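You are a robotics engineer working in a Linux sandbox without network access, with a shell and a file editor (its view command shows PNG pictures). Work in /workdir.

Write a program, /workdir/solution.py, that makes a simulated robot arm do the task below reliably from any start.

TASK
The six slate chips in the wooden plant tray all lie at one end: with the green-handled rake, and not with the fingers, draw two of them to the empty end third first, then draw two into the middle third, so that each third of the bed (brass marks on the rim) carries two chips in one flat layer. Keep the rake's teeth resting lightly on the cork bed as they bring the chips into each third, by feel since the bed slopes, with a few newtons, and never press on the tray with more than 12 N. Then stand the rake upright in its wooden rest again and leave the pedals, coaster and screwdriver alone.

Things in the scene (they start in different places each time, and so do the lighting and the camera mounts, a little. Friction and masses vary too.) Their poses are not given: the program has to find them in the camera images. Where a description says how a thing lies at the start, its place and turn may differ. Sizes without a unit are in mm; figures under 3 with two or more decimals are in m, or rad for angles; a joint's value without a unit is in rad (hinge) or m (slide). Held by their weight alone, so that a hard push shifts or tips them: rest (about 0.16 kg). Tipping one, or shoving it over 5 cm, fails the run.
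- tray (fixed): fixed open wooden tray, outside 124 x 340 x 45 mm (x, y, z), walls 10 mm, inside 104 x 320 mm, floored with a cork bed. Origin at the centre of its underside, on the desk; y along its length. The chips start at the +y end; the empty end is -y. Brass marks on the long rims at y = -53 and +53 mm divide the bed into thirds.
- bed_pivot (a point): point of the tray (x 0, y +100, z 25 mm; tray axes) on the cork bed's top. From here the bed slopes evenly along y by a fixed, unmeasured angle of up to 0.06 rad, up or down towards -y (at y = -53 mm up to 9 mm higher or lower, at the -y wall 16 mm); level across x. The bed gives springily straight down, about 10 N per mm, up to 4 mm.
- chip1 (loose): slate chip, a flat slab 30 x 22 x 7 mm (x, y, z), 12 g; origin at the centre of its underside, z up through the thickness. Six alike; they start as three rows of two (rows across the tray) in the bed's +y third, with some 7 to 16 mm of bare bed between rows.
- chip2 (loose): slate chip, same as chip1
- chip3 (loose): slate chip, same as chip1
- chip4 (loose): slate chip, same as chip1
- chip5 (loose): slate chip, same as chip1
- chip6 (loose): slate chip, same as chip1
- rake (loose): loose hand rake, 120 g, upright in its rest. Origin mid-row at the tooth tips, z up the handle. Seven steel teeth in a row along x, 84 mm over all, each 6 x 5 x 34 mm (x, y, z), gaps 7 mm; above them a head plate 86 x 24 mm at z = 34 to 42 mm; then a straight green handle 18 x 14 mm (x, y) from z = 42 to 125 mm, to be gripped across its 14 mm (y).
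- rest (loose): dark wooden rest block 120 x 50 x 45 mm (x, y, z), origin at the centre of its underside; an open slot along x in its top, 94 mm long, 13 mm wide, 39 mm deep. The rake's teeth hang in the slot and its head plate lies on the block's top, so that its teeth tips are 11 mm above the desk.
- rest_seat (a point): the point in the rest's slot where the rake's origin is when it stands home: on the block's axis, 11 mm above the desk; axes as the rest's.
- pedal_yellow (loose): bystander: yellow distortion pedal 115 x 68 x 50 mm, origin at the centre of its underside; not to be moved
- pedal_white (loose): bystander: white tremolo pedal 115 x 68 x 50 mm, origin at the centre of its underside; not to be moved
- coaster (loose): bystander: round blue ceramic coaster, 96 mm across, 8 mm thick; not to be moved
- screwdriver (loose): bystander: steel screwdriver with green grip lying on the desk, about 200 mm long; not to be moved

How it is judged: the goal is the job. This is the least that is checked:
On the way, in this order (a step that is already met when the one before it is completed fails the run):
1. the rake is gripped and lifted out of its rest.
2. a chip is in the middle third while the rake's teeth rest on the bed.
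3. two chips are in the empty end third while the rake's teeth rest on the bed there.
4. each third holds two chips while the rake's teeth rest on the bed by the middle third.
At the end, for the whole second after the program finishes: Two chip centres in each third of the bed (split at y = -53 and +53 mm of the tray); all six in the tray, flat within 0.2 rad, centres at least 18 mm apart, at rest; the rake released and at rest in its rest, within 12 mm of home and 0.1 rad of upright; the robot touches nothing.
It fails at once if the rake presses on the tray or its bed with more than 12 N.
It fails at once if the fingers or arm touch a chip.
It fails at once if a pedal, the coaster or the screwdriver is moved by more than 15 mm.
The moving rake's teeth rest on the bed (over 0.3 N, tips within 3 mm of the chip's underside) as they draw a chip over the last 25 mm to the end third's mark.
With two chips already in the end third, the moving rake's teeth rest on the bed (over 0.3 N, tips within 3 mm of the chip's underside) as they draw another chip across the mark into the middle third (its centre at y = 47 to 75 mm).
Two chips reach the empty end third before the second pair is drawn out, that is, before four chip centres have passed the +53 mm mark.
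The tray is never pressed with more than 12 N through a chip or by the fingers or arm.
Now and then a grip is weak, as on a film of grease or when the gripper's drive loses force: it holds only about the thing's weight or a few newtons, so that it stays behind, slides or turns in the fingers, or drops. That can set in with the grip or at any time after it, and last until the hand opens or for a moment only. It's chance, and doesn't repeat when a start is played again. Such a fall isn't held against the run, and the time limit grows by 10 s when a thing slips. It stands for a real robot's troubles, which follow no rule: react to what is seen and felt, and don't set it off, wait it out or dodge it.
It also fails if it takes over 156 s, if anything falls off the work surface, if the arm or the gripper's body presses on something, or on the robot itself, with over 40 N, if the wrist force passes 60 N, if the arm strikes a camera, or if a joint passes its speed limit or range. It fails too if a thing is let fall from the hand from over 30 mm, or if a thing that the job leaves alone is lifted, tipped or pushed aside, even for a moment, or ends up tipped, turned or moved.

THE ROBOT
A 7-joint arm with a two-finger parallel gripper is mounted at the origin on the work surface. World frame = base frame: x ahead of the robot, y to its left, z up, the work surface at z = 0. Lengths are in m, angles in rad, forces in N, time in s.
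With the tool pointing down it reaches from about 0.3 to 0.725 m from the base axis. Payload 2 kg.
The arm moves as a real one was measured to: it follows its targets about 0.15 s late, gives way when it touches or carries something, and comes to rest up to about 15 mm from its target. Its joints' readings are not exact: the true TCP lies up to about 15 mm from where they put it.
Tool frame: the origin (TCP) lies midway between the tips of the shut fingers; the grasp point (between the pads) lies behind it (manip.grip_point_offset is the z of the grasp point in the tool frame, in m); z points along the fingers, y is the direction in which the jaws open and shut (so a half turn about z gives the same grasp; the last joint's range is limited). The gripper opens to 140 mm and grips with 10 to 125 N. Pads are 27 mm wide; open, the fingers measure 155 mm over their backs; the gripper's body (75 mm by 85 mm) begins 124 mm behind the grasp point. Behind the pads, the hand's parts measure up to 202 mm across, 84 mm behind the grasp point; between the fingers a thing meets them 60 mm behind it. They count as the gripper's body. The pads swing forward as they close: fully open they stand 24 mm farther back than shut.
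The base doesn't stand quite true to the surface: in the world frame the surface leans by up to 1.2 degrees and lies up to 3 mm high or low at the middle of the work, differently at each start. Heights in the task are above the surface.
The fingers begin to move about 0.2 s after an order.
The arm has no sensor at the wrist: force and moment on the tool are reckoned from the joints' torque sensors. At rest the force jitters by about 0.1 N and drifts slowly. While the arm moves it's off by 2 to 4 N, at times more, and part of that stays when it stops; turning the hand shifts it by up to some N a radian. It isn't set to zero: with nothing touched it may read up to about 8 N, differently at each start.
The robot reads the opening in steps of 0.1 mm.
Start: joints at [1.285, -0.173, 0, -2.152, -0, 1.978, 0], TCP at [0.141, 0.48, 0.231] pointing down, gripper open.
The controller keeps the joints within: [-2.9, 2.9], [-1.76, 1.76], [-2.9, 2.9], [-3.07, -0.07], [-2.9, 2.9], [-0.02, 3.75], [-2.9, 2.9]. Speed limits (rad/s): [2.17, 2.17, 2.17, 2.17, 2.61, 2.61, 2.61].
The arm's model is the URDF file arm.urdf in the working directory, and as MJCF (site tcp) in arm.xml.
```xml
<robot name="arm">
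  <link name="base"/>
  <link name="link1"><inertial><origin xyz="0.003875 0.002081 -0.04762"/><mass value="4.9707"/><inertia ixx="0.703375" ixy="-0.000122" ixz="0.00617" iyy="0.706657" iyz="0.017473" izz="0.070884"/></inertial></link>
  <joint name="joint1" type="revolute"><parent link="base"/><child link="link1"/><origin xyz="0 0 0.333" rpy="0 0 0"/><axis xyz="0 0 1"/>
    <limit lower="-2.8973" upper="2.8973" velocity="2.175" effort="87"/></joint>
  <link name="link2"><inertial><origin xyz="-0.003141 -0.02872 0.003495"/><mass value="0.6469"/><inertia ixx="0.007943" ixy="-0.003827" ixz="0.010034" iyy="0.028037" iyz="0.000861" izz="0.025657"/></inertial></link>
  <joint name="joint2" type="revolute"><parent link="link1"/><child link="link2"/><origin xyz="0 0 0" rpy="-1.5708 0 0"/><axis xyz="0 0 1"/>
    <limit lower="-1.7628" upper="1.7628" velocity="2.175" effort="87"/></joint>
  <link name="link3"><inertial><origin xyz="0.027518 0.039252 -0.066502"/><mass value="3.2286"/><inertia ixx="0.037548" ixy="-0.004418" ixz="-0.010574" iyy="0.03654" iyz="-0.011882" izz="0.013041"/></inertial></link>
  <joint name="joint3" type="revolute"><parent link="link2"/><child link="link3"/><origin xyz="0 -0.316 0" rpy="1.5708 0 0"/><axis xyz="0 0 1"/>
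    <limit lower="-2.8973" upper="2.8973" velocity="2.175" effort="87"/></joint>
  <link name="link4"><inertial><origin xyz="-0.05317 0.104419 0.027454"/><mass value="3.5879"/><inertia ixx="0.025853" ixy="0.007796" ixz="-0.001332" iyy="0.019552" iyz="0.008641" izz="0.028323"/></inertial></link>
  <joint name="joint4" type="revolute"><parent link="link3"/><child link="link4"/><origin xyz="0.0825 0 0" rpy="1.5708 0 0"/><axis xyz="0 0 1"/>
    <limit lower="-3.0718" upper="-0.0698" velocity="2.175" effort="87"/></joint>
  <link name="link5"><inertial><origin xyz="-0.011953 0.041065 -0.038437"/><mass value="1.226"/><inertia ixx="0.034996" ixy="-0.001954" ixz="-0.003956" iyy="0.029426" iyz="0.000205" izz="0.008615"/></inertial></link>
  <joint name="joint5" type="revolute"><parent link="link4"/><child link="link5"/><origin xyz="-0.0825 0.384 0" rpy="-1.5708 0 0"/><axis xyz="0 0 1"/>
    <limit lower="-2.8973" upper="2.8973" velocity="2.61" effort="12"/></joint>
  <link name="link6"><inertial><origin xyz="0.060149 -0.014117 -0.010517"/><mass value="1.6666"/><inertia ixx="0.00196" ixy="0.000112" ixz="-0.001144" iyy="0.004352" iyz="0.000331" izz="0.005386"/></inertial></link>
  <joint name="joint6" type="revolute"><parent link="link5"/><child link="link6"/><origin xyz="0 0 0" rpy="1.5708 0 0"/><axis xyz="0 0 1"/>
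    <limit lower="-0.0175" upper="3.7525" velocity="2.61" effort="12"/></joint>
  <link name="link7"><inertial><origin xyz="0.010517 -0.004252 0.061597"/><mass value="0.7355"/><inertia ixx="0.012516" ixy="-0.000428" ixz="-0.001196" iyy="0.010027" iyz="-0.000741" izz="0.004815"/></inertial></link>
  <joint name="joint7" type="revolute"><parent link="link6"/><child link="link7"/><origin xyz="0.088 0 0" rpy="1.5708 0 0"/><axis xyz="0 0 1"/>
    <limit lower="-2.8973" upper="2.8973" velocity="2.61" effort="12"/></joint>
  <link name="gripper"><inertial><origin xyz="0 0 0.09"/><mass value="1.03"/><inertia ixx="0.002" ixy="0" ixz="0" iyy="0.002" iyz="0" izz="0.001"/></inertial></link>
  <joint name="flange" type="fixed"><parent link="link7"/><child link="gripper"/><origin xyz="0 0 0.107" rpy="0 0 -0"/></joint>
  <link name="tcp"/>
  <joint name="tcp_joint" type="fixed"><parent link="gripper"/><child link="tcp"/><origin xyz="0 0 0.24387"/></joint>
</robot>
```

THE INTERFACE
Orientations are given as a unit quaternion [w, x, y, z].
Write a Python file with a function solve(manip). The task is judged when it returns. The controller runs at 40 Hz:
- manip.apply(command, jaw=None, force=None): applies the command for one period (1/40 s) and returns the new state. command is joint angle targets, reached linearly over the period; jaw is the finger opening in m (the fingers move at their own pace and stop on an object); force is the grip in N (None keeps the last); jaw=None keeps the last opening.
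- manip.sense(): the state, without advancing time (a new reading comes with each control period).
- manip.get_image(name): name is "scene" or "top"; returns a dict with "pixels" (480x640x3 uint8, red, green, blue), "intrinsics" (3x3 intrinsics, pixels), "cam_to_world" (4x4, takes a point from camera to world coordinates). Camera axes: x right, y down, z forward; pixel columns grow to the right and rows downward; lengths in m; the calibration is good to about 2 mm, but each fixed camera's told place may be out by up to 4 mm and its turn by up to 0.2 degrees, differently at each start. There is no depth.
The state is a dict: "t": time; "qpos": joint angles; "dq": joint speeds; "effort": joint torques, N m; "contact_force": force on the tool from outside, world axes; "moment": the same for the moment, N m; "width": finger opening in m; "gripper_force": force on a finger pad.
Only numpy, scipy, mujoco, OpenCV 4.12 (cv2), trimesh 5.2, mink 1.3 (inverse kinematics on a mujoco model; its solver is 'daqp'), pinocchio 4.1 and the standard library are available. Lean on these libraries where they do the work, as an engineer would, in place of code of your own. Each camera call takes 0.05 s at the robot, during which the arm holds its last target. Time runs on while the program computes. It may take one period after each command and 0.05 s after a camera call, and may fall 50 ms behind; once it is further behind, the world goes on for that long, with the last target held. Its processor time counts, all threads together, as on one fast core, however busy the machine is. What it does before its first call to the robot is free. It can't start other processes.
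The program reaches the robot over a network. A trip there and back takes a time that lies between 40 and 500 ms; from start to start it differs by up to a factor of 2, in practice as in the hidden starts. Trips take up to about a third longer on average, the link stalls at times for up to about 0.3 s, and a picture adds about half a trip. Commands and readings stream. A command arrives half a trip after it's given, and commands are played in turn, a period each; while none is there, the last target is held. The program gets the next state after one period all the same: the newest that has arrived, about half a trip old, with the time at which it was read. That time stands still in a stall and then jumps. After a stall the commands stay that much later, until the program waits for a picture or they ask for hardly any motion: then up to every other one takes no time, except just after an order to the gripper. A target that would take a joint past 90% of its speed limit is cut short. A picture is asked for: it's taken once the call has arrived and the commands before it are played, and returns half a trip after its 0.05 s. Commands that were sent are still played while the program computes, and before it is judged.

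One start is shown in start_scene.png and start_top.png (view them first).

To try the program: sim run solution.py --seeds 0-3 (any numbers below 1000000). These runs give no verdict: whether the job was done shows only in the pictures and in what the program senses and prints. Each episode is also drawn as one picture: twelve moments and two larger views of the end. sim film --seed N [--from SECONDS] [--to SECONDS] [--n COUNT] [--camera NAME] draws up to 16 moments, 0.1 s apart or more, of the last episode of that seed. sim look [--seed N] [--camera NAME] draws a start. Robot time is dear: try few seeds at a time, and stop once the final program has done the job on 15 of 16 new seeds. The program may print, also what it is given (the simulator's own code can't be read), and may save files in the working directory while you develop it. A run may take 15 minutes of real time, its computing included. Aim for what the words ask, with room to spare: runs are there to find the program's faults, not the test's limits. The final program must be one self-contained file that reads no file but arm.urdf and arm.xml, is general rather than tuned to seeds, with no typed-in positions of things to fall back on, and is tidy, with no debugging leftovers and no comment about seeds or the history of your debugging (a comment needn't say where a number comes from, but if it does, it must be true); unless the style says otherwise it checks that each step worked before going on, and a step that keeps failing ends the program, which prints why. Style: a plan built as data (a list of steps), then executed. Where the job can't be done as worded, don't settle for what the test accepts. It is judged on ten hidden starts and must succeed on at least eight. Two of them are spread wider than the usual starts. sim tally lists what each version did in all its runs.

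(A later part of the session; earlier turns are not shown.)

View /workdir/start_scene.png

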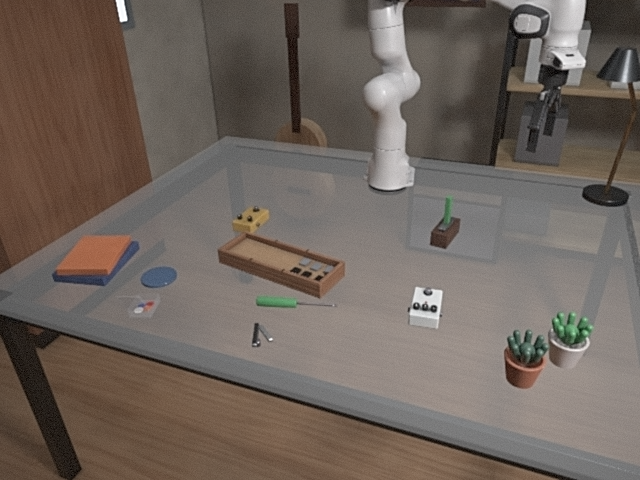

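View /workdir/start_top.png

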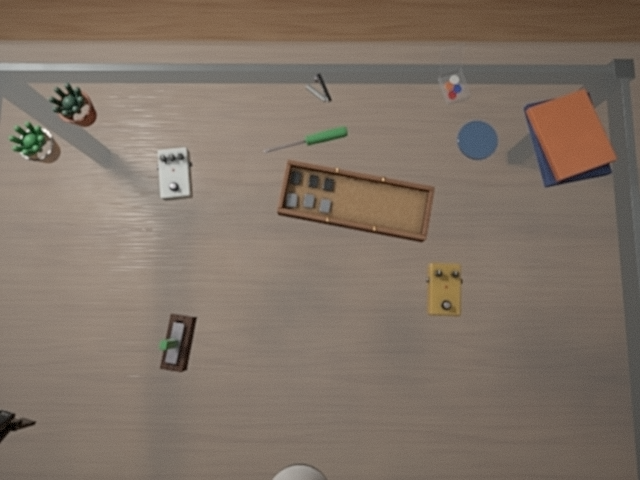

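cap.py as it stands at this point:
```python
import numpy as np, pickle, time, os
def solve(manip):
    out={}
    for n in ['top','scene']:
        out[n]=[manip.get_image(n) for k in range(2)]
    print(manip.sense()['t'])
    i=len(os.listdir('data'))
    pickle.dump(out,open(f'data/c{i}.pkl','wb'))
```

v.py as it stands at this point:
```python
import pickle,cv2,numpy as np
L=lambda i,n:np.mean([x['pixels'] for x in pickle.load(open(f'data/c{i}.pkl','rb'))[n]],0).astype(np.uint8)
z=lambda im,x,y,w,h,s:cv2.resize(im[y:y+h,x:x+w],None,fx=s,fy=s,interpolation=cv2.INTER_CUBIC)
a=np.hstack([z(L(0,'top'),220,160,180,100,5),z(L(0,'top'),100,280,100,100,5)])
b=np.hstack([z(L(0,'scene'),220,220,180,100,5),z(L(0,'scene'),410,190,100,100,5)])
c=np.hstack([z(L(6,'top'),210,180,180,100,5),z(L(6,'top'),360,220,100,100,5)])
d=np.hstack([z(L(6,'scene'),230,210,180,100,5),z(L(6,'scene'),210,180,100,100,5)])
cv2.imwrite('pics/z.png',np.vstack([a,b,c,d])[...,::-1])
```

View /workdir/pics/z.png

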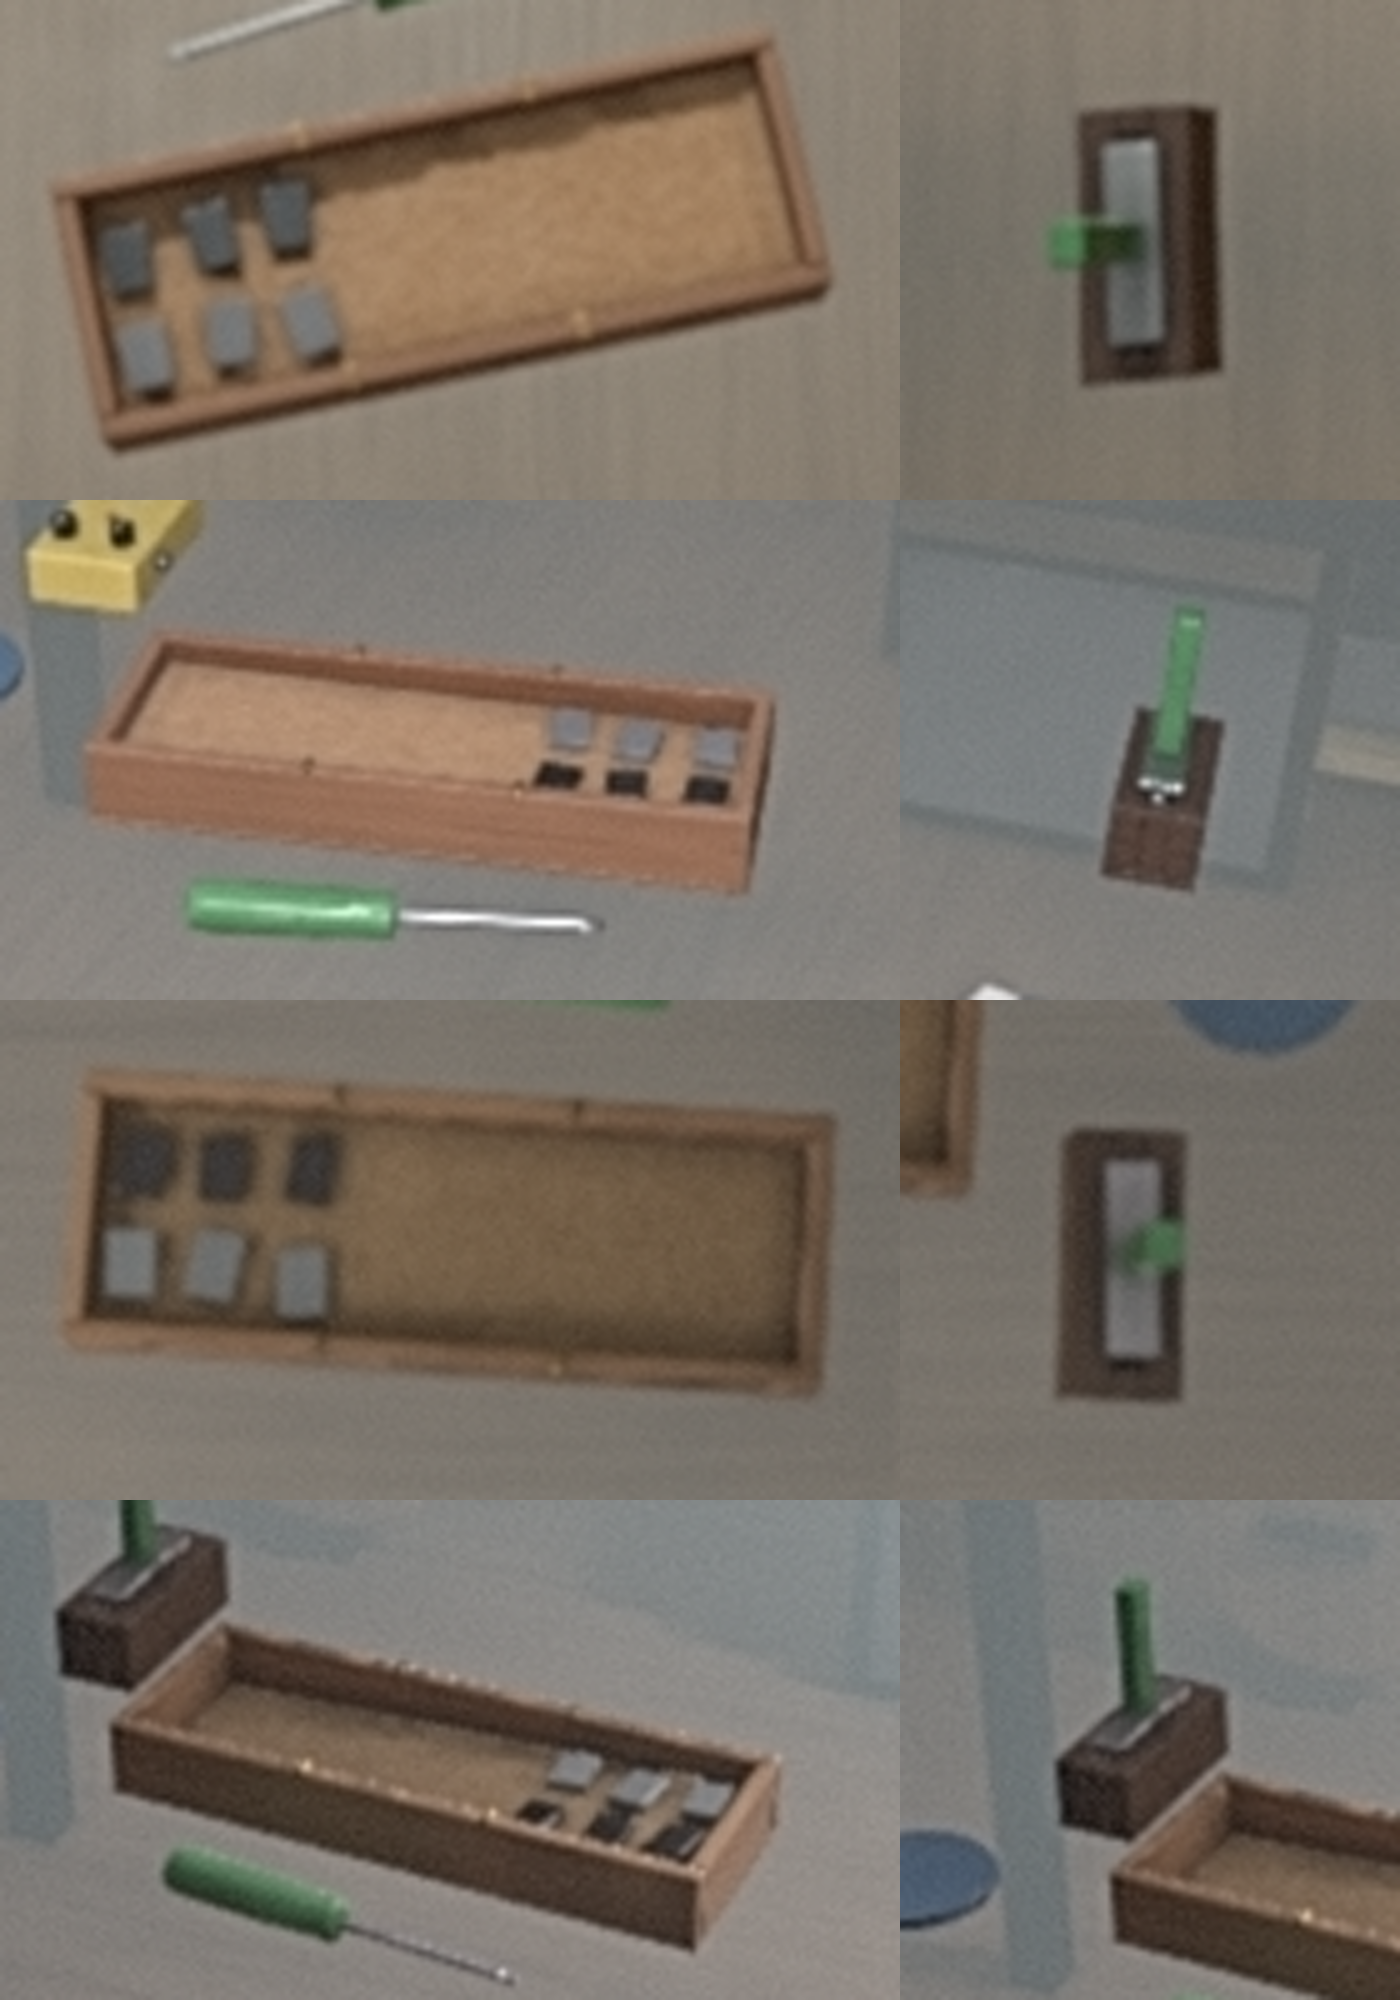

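```bash
cd /workdir; cat > vis.py <<'E'
import cv2, numpy as np
from scipy.optimize import least_squares
from scipy.spatial.transform import Rotation
from scipy.special import expit
cv2.setNumThreads(1)
MM=1e-3
def pose(p=(0,0,0), yaw=0.0, tilt=(0,0)):
    T=np.eye(4); T[:3,:3]=Rotation.from_euler('xyz',[tilt[0],tilt[1],yaw]).as_matrix(); T[:3,3]=p; return T
def place(T,pts): return np.asarray(pts)@T[:3,:3].T+T[:3,3]

class View:
    def __init__(s,shots):
        s.rgb=np.mean([x['pixels'] for x in shots],0).astype(np.float32)
        s.K=np.array(shots[0]['intrinsics']); s.T=np.array(shots[0]['cam_to_world'])
    def project(s,pts):
        c=(np.asarray(pts)-s.T[:3,3])@s.T[:3,:3]
        return c[...,:2]/c[...,2:]*np.diag(s.K)[:2]+s.K[:2,2]
    def sample(s,img,pts):
        uv=s.project(pts).astype(np.float32)
        return cv2.remap(img,uv[...,0],uv[...,1],cv2.INTER_LINEAR)
    def share(s):
        b=cv2.GaussianBlur(s.rgb,(0,0),0.7); return b/(b.sum(2,keepdims=True)+20)
    def green(s):
        c=s.share(); return np.clip((c[...,1]-np.maximum(c[...,0],c[...,2]))/0.10,0,1)
    def wood(s):
        c=s.share(); return c[...,0]-c[...,2]

def box(T,lo,hi):
    """faces (6,4,3), counter-clockwise seen from outside"""
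    c=np.array([[x,y,z] for x in (lo[0],hi[0]) for y in (lo[1],hi[1]) for z in (lo[2],hi[2])])*MM
    return place(T,c)[[[0,1,3,2],[4,6,7,5],[0,4,5,1],[2,3,7,6],[0,2,6,4],[1,5,7,3]]]

def facing(view,faces):
    n=np.cross(faces[:,1]-faces[:,0],faces[:,2]-faces[:,1])
    return np.einsum('ij,ij->i',n,view.T[:3,3]-faces[:,0])>0

def cover(view,faces,px,blur):
    uv=view.project(faces); e=np.roll(uv,-1,1)-uv
    n=np.stack([e[...,1],-e[...,0]],-1); n/=np.linalg.norm(n,axis=-1,keepdims=True)+1e-9
    k=1.7/blur
    d=(k*n).astype(np.float32)@px-(k*(n*uv).sum(-1,keepdims=True)).astype(np.float32)
    s=np.tanh(0.5*d)
    return 0.25*np.clip(s[:,0]+s[:,2],0,2)*np.clip(s[:,1]+s[:,3],0,2)

class Patch:
    """Compares a model (layers of faces, nearest first) with a region of a picture."""
    def __init__(s,view,layers,blur=0.9,margin=6,backdrop=None,smooth=0.0,hp=4.0):
        s.view=view; s.blur=np.hypot(blur,smooth); s.hp=hp
        uv=view.project(np.concatenate(layers).reshape(-1,3))
        lo=np.maximum(uv.min(0)-margin,0).astype(int); hi=np.minimum(uv.max(0)+margin+1,[640,480]).astype(int)
        s.lo=lo; s.shape=(hi[1]-lo[1],hi[0]-lo[0]); cut=np.s_[lo[1]:hi[1],lo[0]:hi[0]]
        v,u=np.mgrid[cut]; s.px=np.stack([u.ravel(),v.ravel()]).astype(np.float32)
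        prep=lambda im:(cv2.GaussianBlur(im,(0,0),smooth) if smooth else im)[cut].reshape(-1,3)
        s.img=prep(view.rgb); s.back=None if backdrop is None else prep(backdrop.rgb)
        s.keep=[facing(view,f) for f in layers]
        s.w=np.ones(len(s.img),np.float32)
    def high(s,M):
        im=np.ascontiguousarray(M).reshape(*s.shape,-1)
        return (im-cv2.blur(im,(9,9)).reshape(im.shape)).reshape(len(M),-1)
    def residual(s,layers):
        clear=np.ones(s.px.shape[1],np.float32); cols=[]
        for f,k in zip(layers,s.keep):
            c=cover(s.view,f[k],s.px,s.blur); cols.append(c*clear); clear=clear*np.clip(1-c.sum(0),0,1)
        A=np.concatenate(cols).T
        Y=s.img if s.back is None else s.img-clear[:,None]*s.back
        if s.back is not None: A=np.c_[A,clear]
        A=s.high(A); Y=s.high(Y); Aw=A*s.w[:,None]
        s.col=np.linalg.solve((Aw.T@A).astype(float)+1e-3*np.eye(A.shape[1]),Aw.T@Y).astype(np.float32)
        s.r=Y-A@s.col; s.Y=Y
        return (s.r*np.sqrt(s.w)[:,None]).ravel()
    def reweight(s,scale=10.):
        s.w=1/(1+(s.r**2).mean(1)/scale**2)

def fit(patches,model,x0,prior,rounds=6,step=None):
    """model(x)-> list of layers per patch; Gauss-Newton with IRLS"""
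    x=np.array(x0,float); prior=np.array(prior,float)
    f=lambda x:np.concatenate([p.residual(l) for p,l in zip(patches,model(x))])
    for it in range(rounds):
        f(x)
        for p in patches:p.reweight()
        r=f(x); J=np.stack([(f(x+2e-4*e)-r)/2e-4 for e in np.eye(len(x))],1).astype(float)
        s2=4*np.mean(r**2)
        H=J.T@J/s2+np.diag(prior**-2.); dx=-np.linalg.solve(H,J.T@r/s2+(x-x0)/prior**2); x+=dx
        if np.abs(dx).max()<1e-4:break
    r=f(x)
    return x,np.linalg.inv(H),np.mean(r**2)

def grid(x,y,z):
    X,Y=np.meshgrid(x,y,indexing='ij'); return np.stack([X,Y,np.full_like(X,z)],-1)

def best_rectangle(img,size,res,ring,yaws):
    best=(-np.inf,)
    h,w=img.shape; c=(w/2,h/2)
    a,b=[int(round(v/res))//2*2+1 for v in size]
    for yaw in yaws:
        M=cv2.getRotationMatrix2D(c,-np.degrees(yaw),1); r=cv2.warpAffine(img,M,(w,h),borderMode=cv2.BORDER_REPLICATE)
        i=cv2.boxFilter(r,-1,(b,a),normalize=False); o=cv2.boxFilter(r,-1,(b+2*ring,a+2*ring),normalize=False)
        sc=i/(a*b)-(o-i)/((a+2*ring)*(b+2*ring)-a*b)
        _,m,_,loc=cv2.minMaxLoc(sc)
        if m>best[0]: best=(m,(cv2.invertAffineTransform(M)@[*loc,1])[::-1]*res,yaw)
    return best

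def spot_tray(top):
    res=0.004; xs=np.arange(0.1,0.9,res); ys=np.arange(-0.55,0.55,res)
    w=top.sample(top.wood(),grid(xs,ys,0.04))
    w=np.clip((w-np.median(w))/0.1,0,1)
    sc,p,yaw=best_rectangle(w,(0.124,0.34),res,3,np.radians(np.arange(-90,90,2)))
    p=p+[xs[0],ys[0]]
    ends=[top.sample(top.wood(),place(pose([*p,0],yaw),grid(np.linspace(-.04,.04,20),s*np.linspace(.06,.15,20),.03))).mean() for s in (1,-1)]
    return sc,np.array([*p,yaw+(np.pi if ends[0]>ends[1] else 0)])

def spot_rake(top,scene):
    res=0.003; xs=np.arange(0.1,0.8,res); ys=np.arange(-0.65,0.65,res)
    sc=1
    for v in (top,scene):
        g=cv2.GaussianBlur(v.green(),(0,0),2)
        sc=sc*np.mean([v.sample(g,grid(xs,ys,z)) for z in np.linspace(.065,.13,5)],0)
    sc[np.hypot(xs[:,None],ys)>0.8]=0
    i,j=np.unravel_index(sc.argmax(),sc.shape); p=np.array([xs[i],ys[j]])
    d=np.arange(-.1,.1,.002); im=top.sample(top.rgb.mean(2),grid(p[0]+d,p[1]+d,.04))
    dark=np.clip((1-im/np.median(im))/0.3,0,1); dark=cv2.morphologyEx(dark,cv2.MORPH_CLOSE,np.ones((15,15)))
    s2,q,yaw=best_rectangle(dark,(.12,.052),.002,4,np.radians(np.arange(-90,90,2)))
    return sc.max(),s2,np.array([*p,yaw]),p+q+d[0]

def tray_layers(T,slope=0.0,chips=()):
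    out=box(T,(-62,-170,0),(62,170,45))[:4]
    rim=np.stack([box(T,lo,hi)[5] for lo,hi in [((-62,-170,0),(-52,170,45)),((52,-170,0),(62,170,45)),((-52,-170,0),(52,-160,45)),((-52,160,0),(52,170,45))]])
    B=T@pose((0,.1,.025),0,(slope,0))
    inner=box(T,(-52,-160,0),(52,160,45))[:4,::-1]
    bed=box(B,(-52,-260,-1),(52,60,0))[5:]
    return [np.concatenate([out,rim])]+[box(B@pose((c[0],c[1]-.1,0),c[2]),(-15,-11,0),(15,11,7)) for c in chips]+[bed,inner]

def rake_layers(T):
    return [box(T,(-9,-7,42),(9,7,125)),box(T,(-43,-12,34),(43,12,42))]
def rest_layers(T): return [box(T,(-60,-25,0),(60,25,45))]

def draw(view,layers,s=6,m=10,img=None):
    uv=view.project(np.concatenate(layers).reshape(-1,3)); lo=np.maximum(uv.min(0)-m,0).astype(int); hi=(uv.max(0)+m).astype(int)
    im=cv2.resize(np.clip((view.rgb if img is None else img)*1.3,0,255)[lo[1]:hi[1],lo[0]:hi[0]].astype(np.uint8),None,fx=s,fy=s,interpolation=cv2.INTER_CUBIC)
    for l in layers:
        for f in l[facing(view,l)]:
            cv2.polylines(im,[np.round(((view.project(f)-lo+.5)*s-.5)*16).astype(np.int32)],True,(0,255,255),1,cv2.LINE_AA,4)
    return im
def sheet(ims,n,name):
    h=max(i.shape[0] for i in ims); w=max(i.shape[1] for i in ims)
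    ims=[cv2.copyMakeBorder(i,0,h-i.shape[0],0,w-i.shape[1],cv2.BORDER_CONSTANT) for i in ims]
    ims+=[ims[0]*0]*(-len(ims)%n)
    cv2.imwrite(name,np.vstack([np.hstack(ims[i:i+n]) for i in range(0,len(ims),n)])[...,::-1])
E
cat > t1.py <<'E'
from vis import *
import pickle,time
np.set_printoptions(precision=4,suppress=True,linewidth=160)
ims=[];im2=[]
for i in range(12):
    d=pickle.load(open(f'data/c{i}.pkl','rb')); top,sc=View(d['top'][:1]),View(d['scene'][:1])
    t=time.time(); s,tr=spot_tray(top); rk=spot_rake(top,sc); print(i,s,tr,rk,time.time()-t)
    for v in (top,sc):
        t=time.time()
        m=lambda x:[tray_layers(pose([x[0],x[1],0],x[2]),x[3])]
        x=np.r_[tr,0]
        for sm in (2,0):
            x,C,c=fit([Patch(v,m(x)[0],smooth=sm)],m,x,[.02,.02,.1,.03])
        print('  tray',x,np.sqrt(np.diag(C)),c,time.time()-t)
        if i in(0,6,9): ims.append(draw(v,m(x)[0],5))
        m=lambda x:[rake_layers(pose([x[0],x[1],0.011],x[2]))+rest_layers(pose([x[0],x[1],0],x[2]))]
        x=rk[2]
        for sm in (2,0):
            x,C,c=fit([Patch(v,m(x)[0],smooth=sm)],m,x,[.02,.02,.1])
        print('  rest',x,np.sqrt(np.diag(C)),c,time.time()-t)
        im2.append(draw(v,m(x)[0],4,6))
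sheet(ims,2,'pics/z.png');sheet(im2,8,'pics/z2.png')
E
OMP_NUM_THREADS=1 python t1.py
```

View /workdir/pics/z.png

View /workdir/pics/z2.png

```text
0 0.621898889541626 [ 0.6479 -0.0033  0.2094] (np.float32(0.53900796), 0.5924321413040161, array([0.388 , 0.352 , 0.0349]), array([0.3861, 0.3479])) 0.11841583251953125
  tray [ 0.6463 -0.0035  0.1959  0.1454] [0.     0.     0.0002 0.0041] 17.825872 0.12975287437438965
  rest [0.3872 0.3579 0.0503] [0.0001 0.     0.0011] 20.368032 0.1570584774017334
  tray [ 0.6681  0.0008  0.2065 -0.0276] [0.0001 0.0001 0.0008 0.0007] 20.99053 0.07087182998657227
  rest [0.3931 0.3513 0.0573] [0.0002 0.0001 0.0013] 17.104445 0.0987846851348877
1 0.6330041885375977 [ 0.5406  0.0179 -0.2094] (np.float32(0.4335215), 0.6871192455291748, array([ 0.415 ,  0.226 , -0.1745]), array([0.4143, 0.2221])) 0.11475825309753418
  tray [ 0.5402  0.0201 -0.2158 -0.0015] [0.     0.     0.0002 0.006 ] 16.56967 0.13027286529541016
  rest [ 0.4151  0.2255 -0.1579] [0.     0.     0.0008] 21.359085 0.14869117736816406
  tray [ 0.5313  0.0165 -0.1995  0.0021] [0.0001 0.0002 0.0006 0.0007] 22.358864 0.08324623107910156
  rest [ 0.3871  0.2192 -0.1361] [0.0001 0.0001 0.0016] 19.15788 0.11602640151977539
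2 0.6746110916137695 [ 0.4496  0.0597 -0.1745] (np.float32(0.4873025), 0.6159994602203369, array([0.367 , 0.334 , 0.0349]), array([0.3672, 0.328 ])) 0.10635018348693848
  tray [ 0.4482  0.061  -0.1808 -0.0707] [0.     0.     0.0002 0.0042] 14.642707 0.12144255638122559
  rest [0.3675 0.3324 0.0752] [0.     0.     0.0009] 22.36218 0.1472470760345459
  tray [ 0.4482  0.0649 -0.1612  0.0167] [0.     0.0001 0.0004 0.0005] 17.839825 0.07590150833129883
  rest [0.36   0.3335 0.0698] [0.0002 0.0001 0.0011] 21.345484 0.09615039825439453
3 0.62673020362854 [ 0.6436 -0.101   0.0349] (np.float32(0.55192745), 0.5897328853607178, array([0.547 , 0.37  , 0.0698]), array([0.5437, 0.3597])) 0.11262869834899902
  tray [ 0.6477 -0.0988  0.0361 -0.0245] [0.     0.0001 0.0002 0.0014] 17.824839 0.08353209495544434
  rest [0.5461 0.3694 0.0751] [0.     0.     0.0009] 27.497286 0.10925436019897461
  tray [ 0.6497 -0.0955  0.0345 -0.0335] [0.     0.0001 0.0004 0.0006] 21.752865 0.07932877540588379
  rest [0.5477 0.3697 0.0766] [0.0001 0.0001 0.0015] 23.696371 0.10886836051940918
4 0.6630123853683472 [ 0.5576  0.0731 -0.1745] (np.float32(0.41519812), 0.5246223211288452, array([0.559 , 0.412 , 0.1396]), array([0.5547, 0.3993])) 0.11084437370300293
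  tray [ 0.5578  0.0739 -0.1867  0.0246] [0.     0.     0.0002 0.0044] 14.793137 0.11751437187194824
  rest [0.5565 0.4113 0.182 ] [0.    0.    0.001] 23.954891 0.15182065963745117
  tray [ 0.5508  0.0725 -0.1882  0.0043] [0.     0.0001 0.0004 0.0006] 19.004864 0.06826519966125488
  rest [0.5495 0.411  0.1705] [0.0001 0.0001 0.0011] 20.749996 0.09622764587402344
5 0.68198561668396 [ 0.5632  0.104  -0.1047] (np.float32(0.574774), 0.7127315998077393, array([0.421, 0.253, 0.   ]), array([0.423, 0.251])) 0.10756158828735352
  tray [ 0.5599  0.1038 -0.0959 -0.1405] [0.     0.0001 0.0003 0.0039] 21.426193 0.10330939292907715
  rest [0.4227 0.256  0.009 ] [0.0001 0.     0.001 ] 22.836452 0.13330817222595215
  tray [ 0.5635  0.0994 -0.0783 -0.052 ] [0.0001 0.0001 0.0006 0.0006] 19.287554 0.08653807640075684
  rest [0.4163 0.2506 0.0072] [0.0002 0.0001 0.0016] 22.868011 0.11597013473510742
6 0.6158009767532349 [ 0.6127  0.0062 -0.0698] (np.float32(0.5736833), 0.7958952784538269, array([ 0.514, -0.233,  0.   ]), array([ 0.512, -0.227])) 0.10953831672668457
  tray [ 0.6136  0.006  -0.0541  0.002 ] [0.     0.     0.0003 0.0083] 13.946237 0.10085558891296387
  rest [ 0.5115 -0.2298 -0.0192] [0.0001 0.     0.001 ] 14.865903 0.1280651092529297
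  tray [ 0.616   0.0053 -0.0528  0.0554] [0.     0.0001 0.0004 0.001 ] 24.67237 0.07088851928710938
  rest [ 0.5121 -0.2319  0.0045] [0.0001 0.0001 0.002 ] 22.410894 0.10229039192199707
7 0.648515522480011 [ 0.518  -0.0732 -0.1396] (np.float32(0.6337855), 0.646673321723938, array([ 0.514 ,  0.232 , -0.2094]), array([0.5108, 0.2265])) 0.10955238342285156
  tray [ 0.5201 -0.0727 -0.119   0.0397] [0.     0.     0.0003 0.0032] 14.724957 0.11657834053039551
  rest [ 0.5124  0.2297 -0.1843] [0.0001 0.     0.001 ] 19.895222 0.15160655975341797
  tray [ 0.5143 -0.0703 -0.1017 -0.0188] [0.     0.0001 0.0004 0.0005] 19.640766 0.0753488540649414
  rest [ 0.5007  0.2297 -0.1797] [0.0001 0.0001 0.0015] 20.432718 0.10997343063354492
8 0.6242499351501465 [ 0.5607 -0.0581  0.1396] (np.float32(0.44512305), 0.6856939196586609, array([ 0.364 ,  0.289 , -0.1396]), array([0.3632, 0.2831])) 0.11079144477844238
  tray [ 0.5608 -0.0568  0.124   0.0023] [0.     0.     0.0002 0.0024] 14.501734 0.10267472267150879
  rest [ 0.3649  0.2865 -0.1455] [0.     0.     0.0008] 21.092045 0.12422490119934082
  tray [ 0.5659 -0.0531  0.1177  0.0457] [0.     0.0001 0.0004 0.0005] 19.055788 0.05522274971008301
  rest [ 0.3704  0.2877 -0.1313] [0.0002 0.0001 0.0018] 21.30854 0.08160257339477539
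9 0.6317488551139832 [0.6276 0.0119 0.1396] (np.float32(0.6108802), 0.6458966732025146, array([0.514, 0.325, 0.   ]), array([0.51 , 0.319])) 0.10576319694519043
  tray [0.6291 0.0126 0.121  0.0156] [0.     0.     0.0002 0.0044] 15.955202 0.10101771354675293
  rest [ 0.5098  0.3216 -0.0099] [0.     0.     0.0009] 25.683506 0.1336195468902588
  tray [0.6281 0.0165 0.117  0.0247] [0.0001 0.0001 0.0005 0.0005] 19.324375 0.07435274124145508
  rest [0.5103 0.3245 0.0013] [0.0001 0.0001 0.0014] 18.733232 0.1073300838470459
10 0.6062994003295898 [ 0.5344 -0.0715 -0.1396] (np.float32(0.27855253), 0.7421609163284302, array([0.577 , 0.205 , 0.1396]), array([0.5722, 0.1962])) 0.10822153091430664
  tray [ 0.534  -0.0695 -0.1561  0.02  ] [0.     0.0001 0.0003 0.0045] 13.272299 0.11150169372558594
  rest [0.5736 0.201  0.146 ] [0.0001 0.     0.001 ] 17.56061 0.1422271728515625
  tray [ 0.536  -0.0657 -0.1508  0.0026] [0.     0.0001 0.0004 0.0006] 18.40915 0.0747995376586914
  rest [0.5729 0.2039 0.1506] [0.0001 0.     0.0009] 17.681276 0.09855866432189941
11 0.5876436829566956 [ 0.5992 -0.0722 -0.2094] (np.float32(0.773589), 0.6613999605178833, array([ 0.583 , -0.329 , -0.1745]), array([ 0.5781, -0.322 ])) 0.10736441612243652
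  tray [ 0.6021 -0.0728 -0.2046 -0.0141] [0.     0.     0.0001 0.0015] 14.793895 0.11637139320373535
  rest [ 0.5795 -0.3256 -0.1775] [0.     0.     0.0011] 19.479492 0.14919281005859375
  tray [ 0.6067 -0.0743 -0.2156 -0.0388] [0.     0.0001 0.0003 0.0005] 19.943048 0.08106589317321777
  rest [ 0.5829 -0.3278 -0.1545] [0.0001 0.0001 0.0028] 22.694614 0.11613678932189941
```

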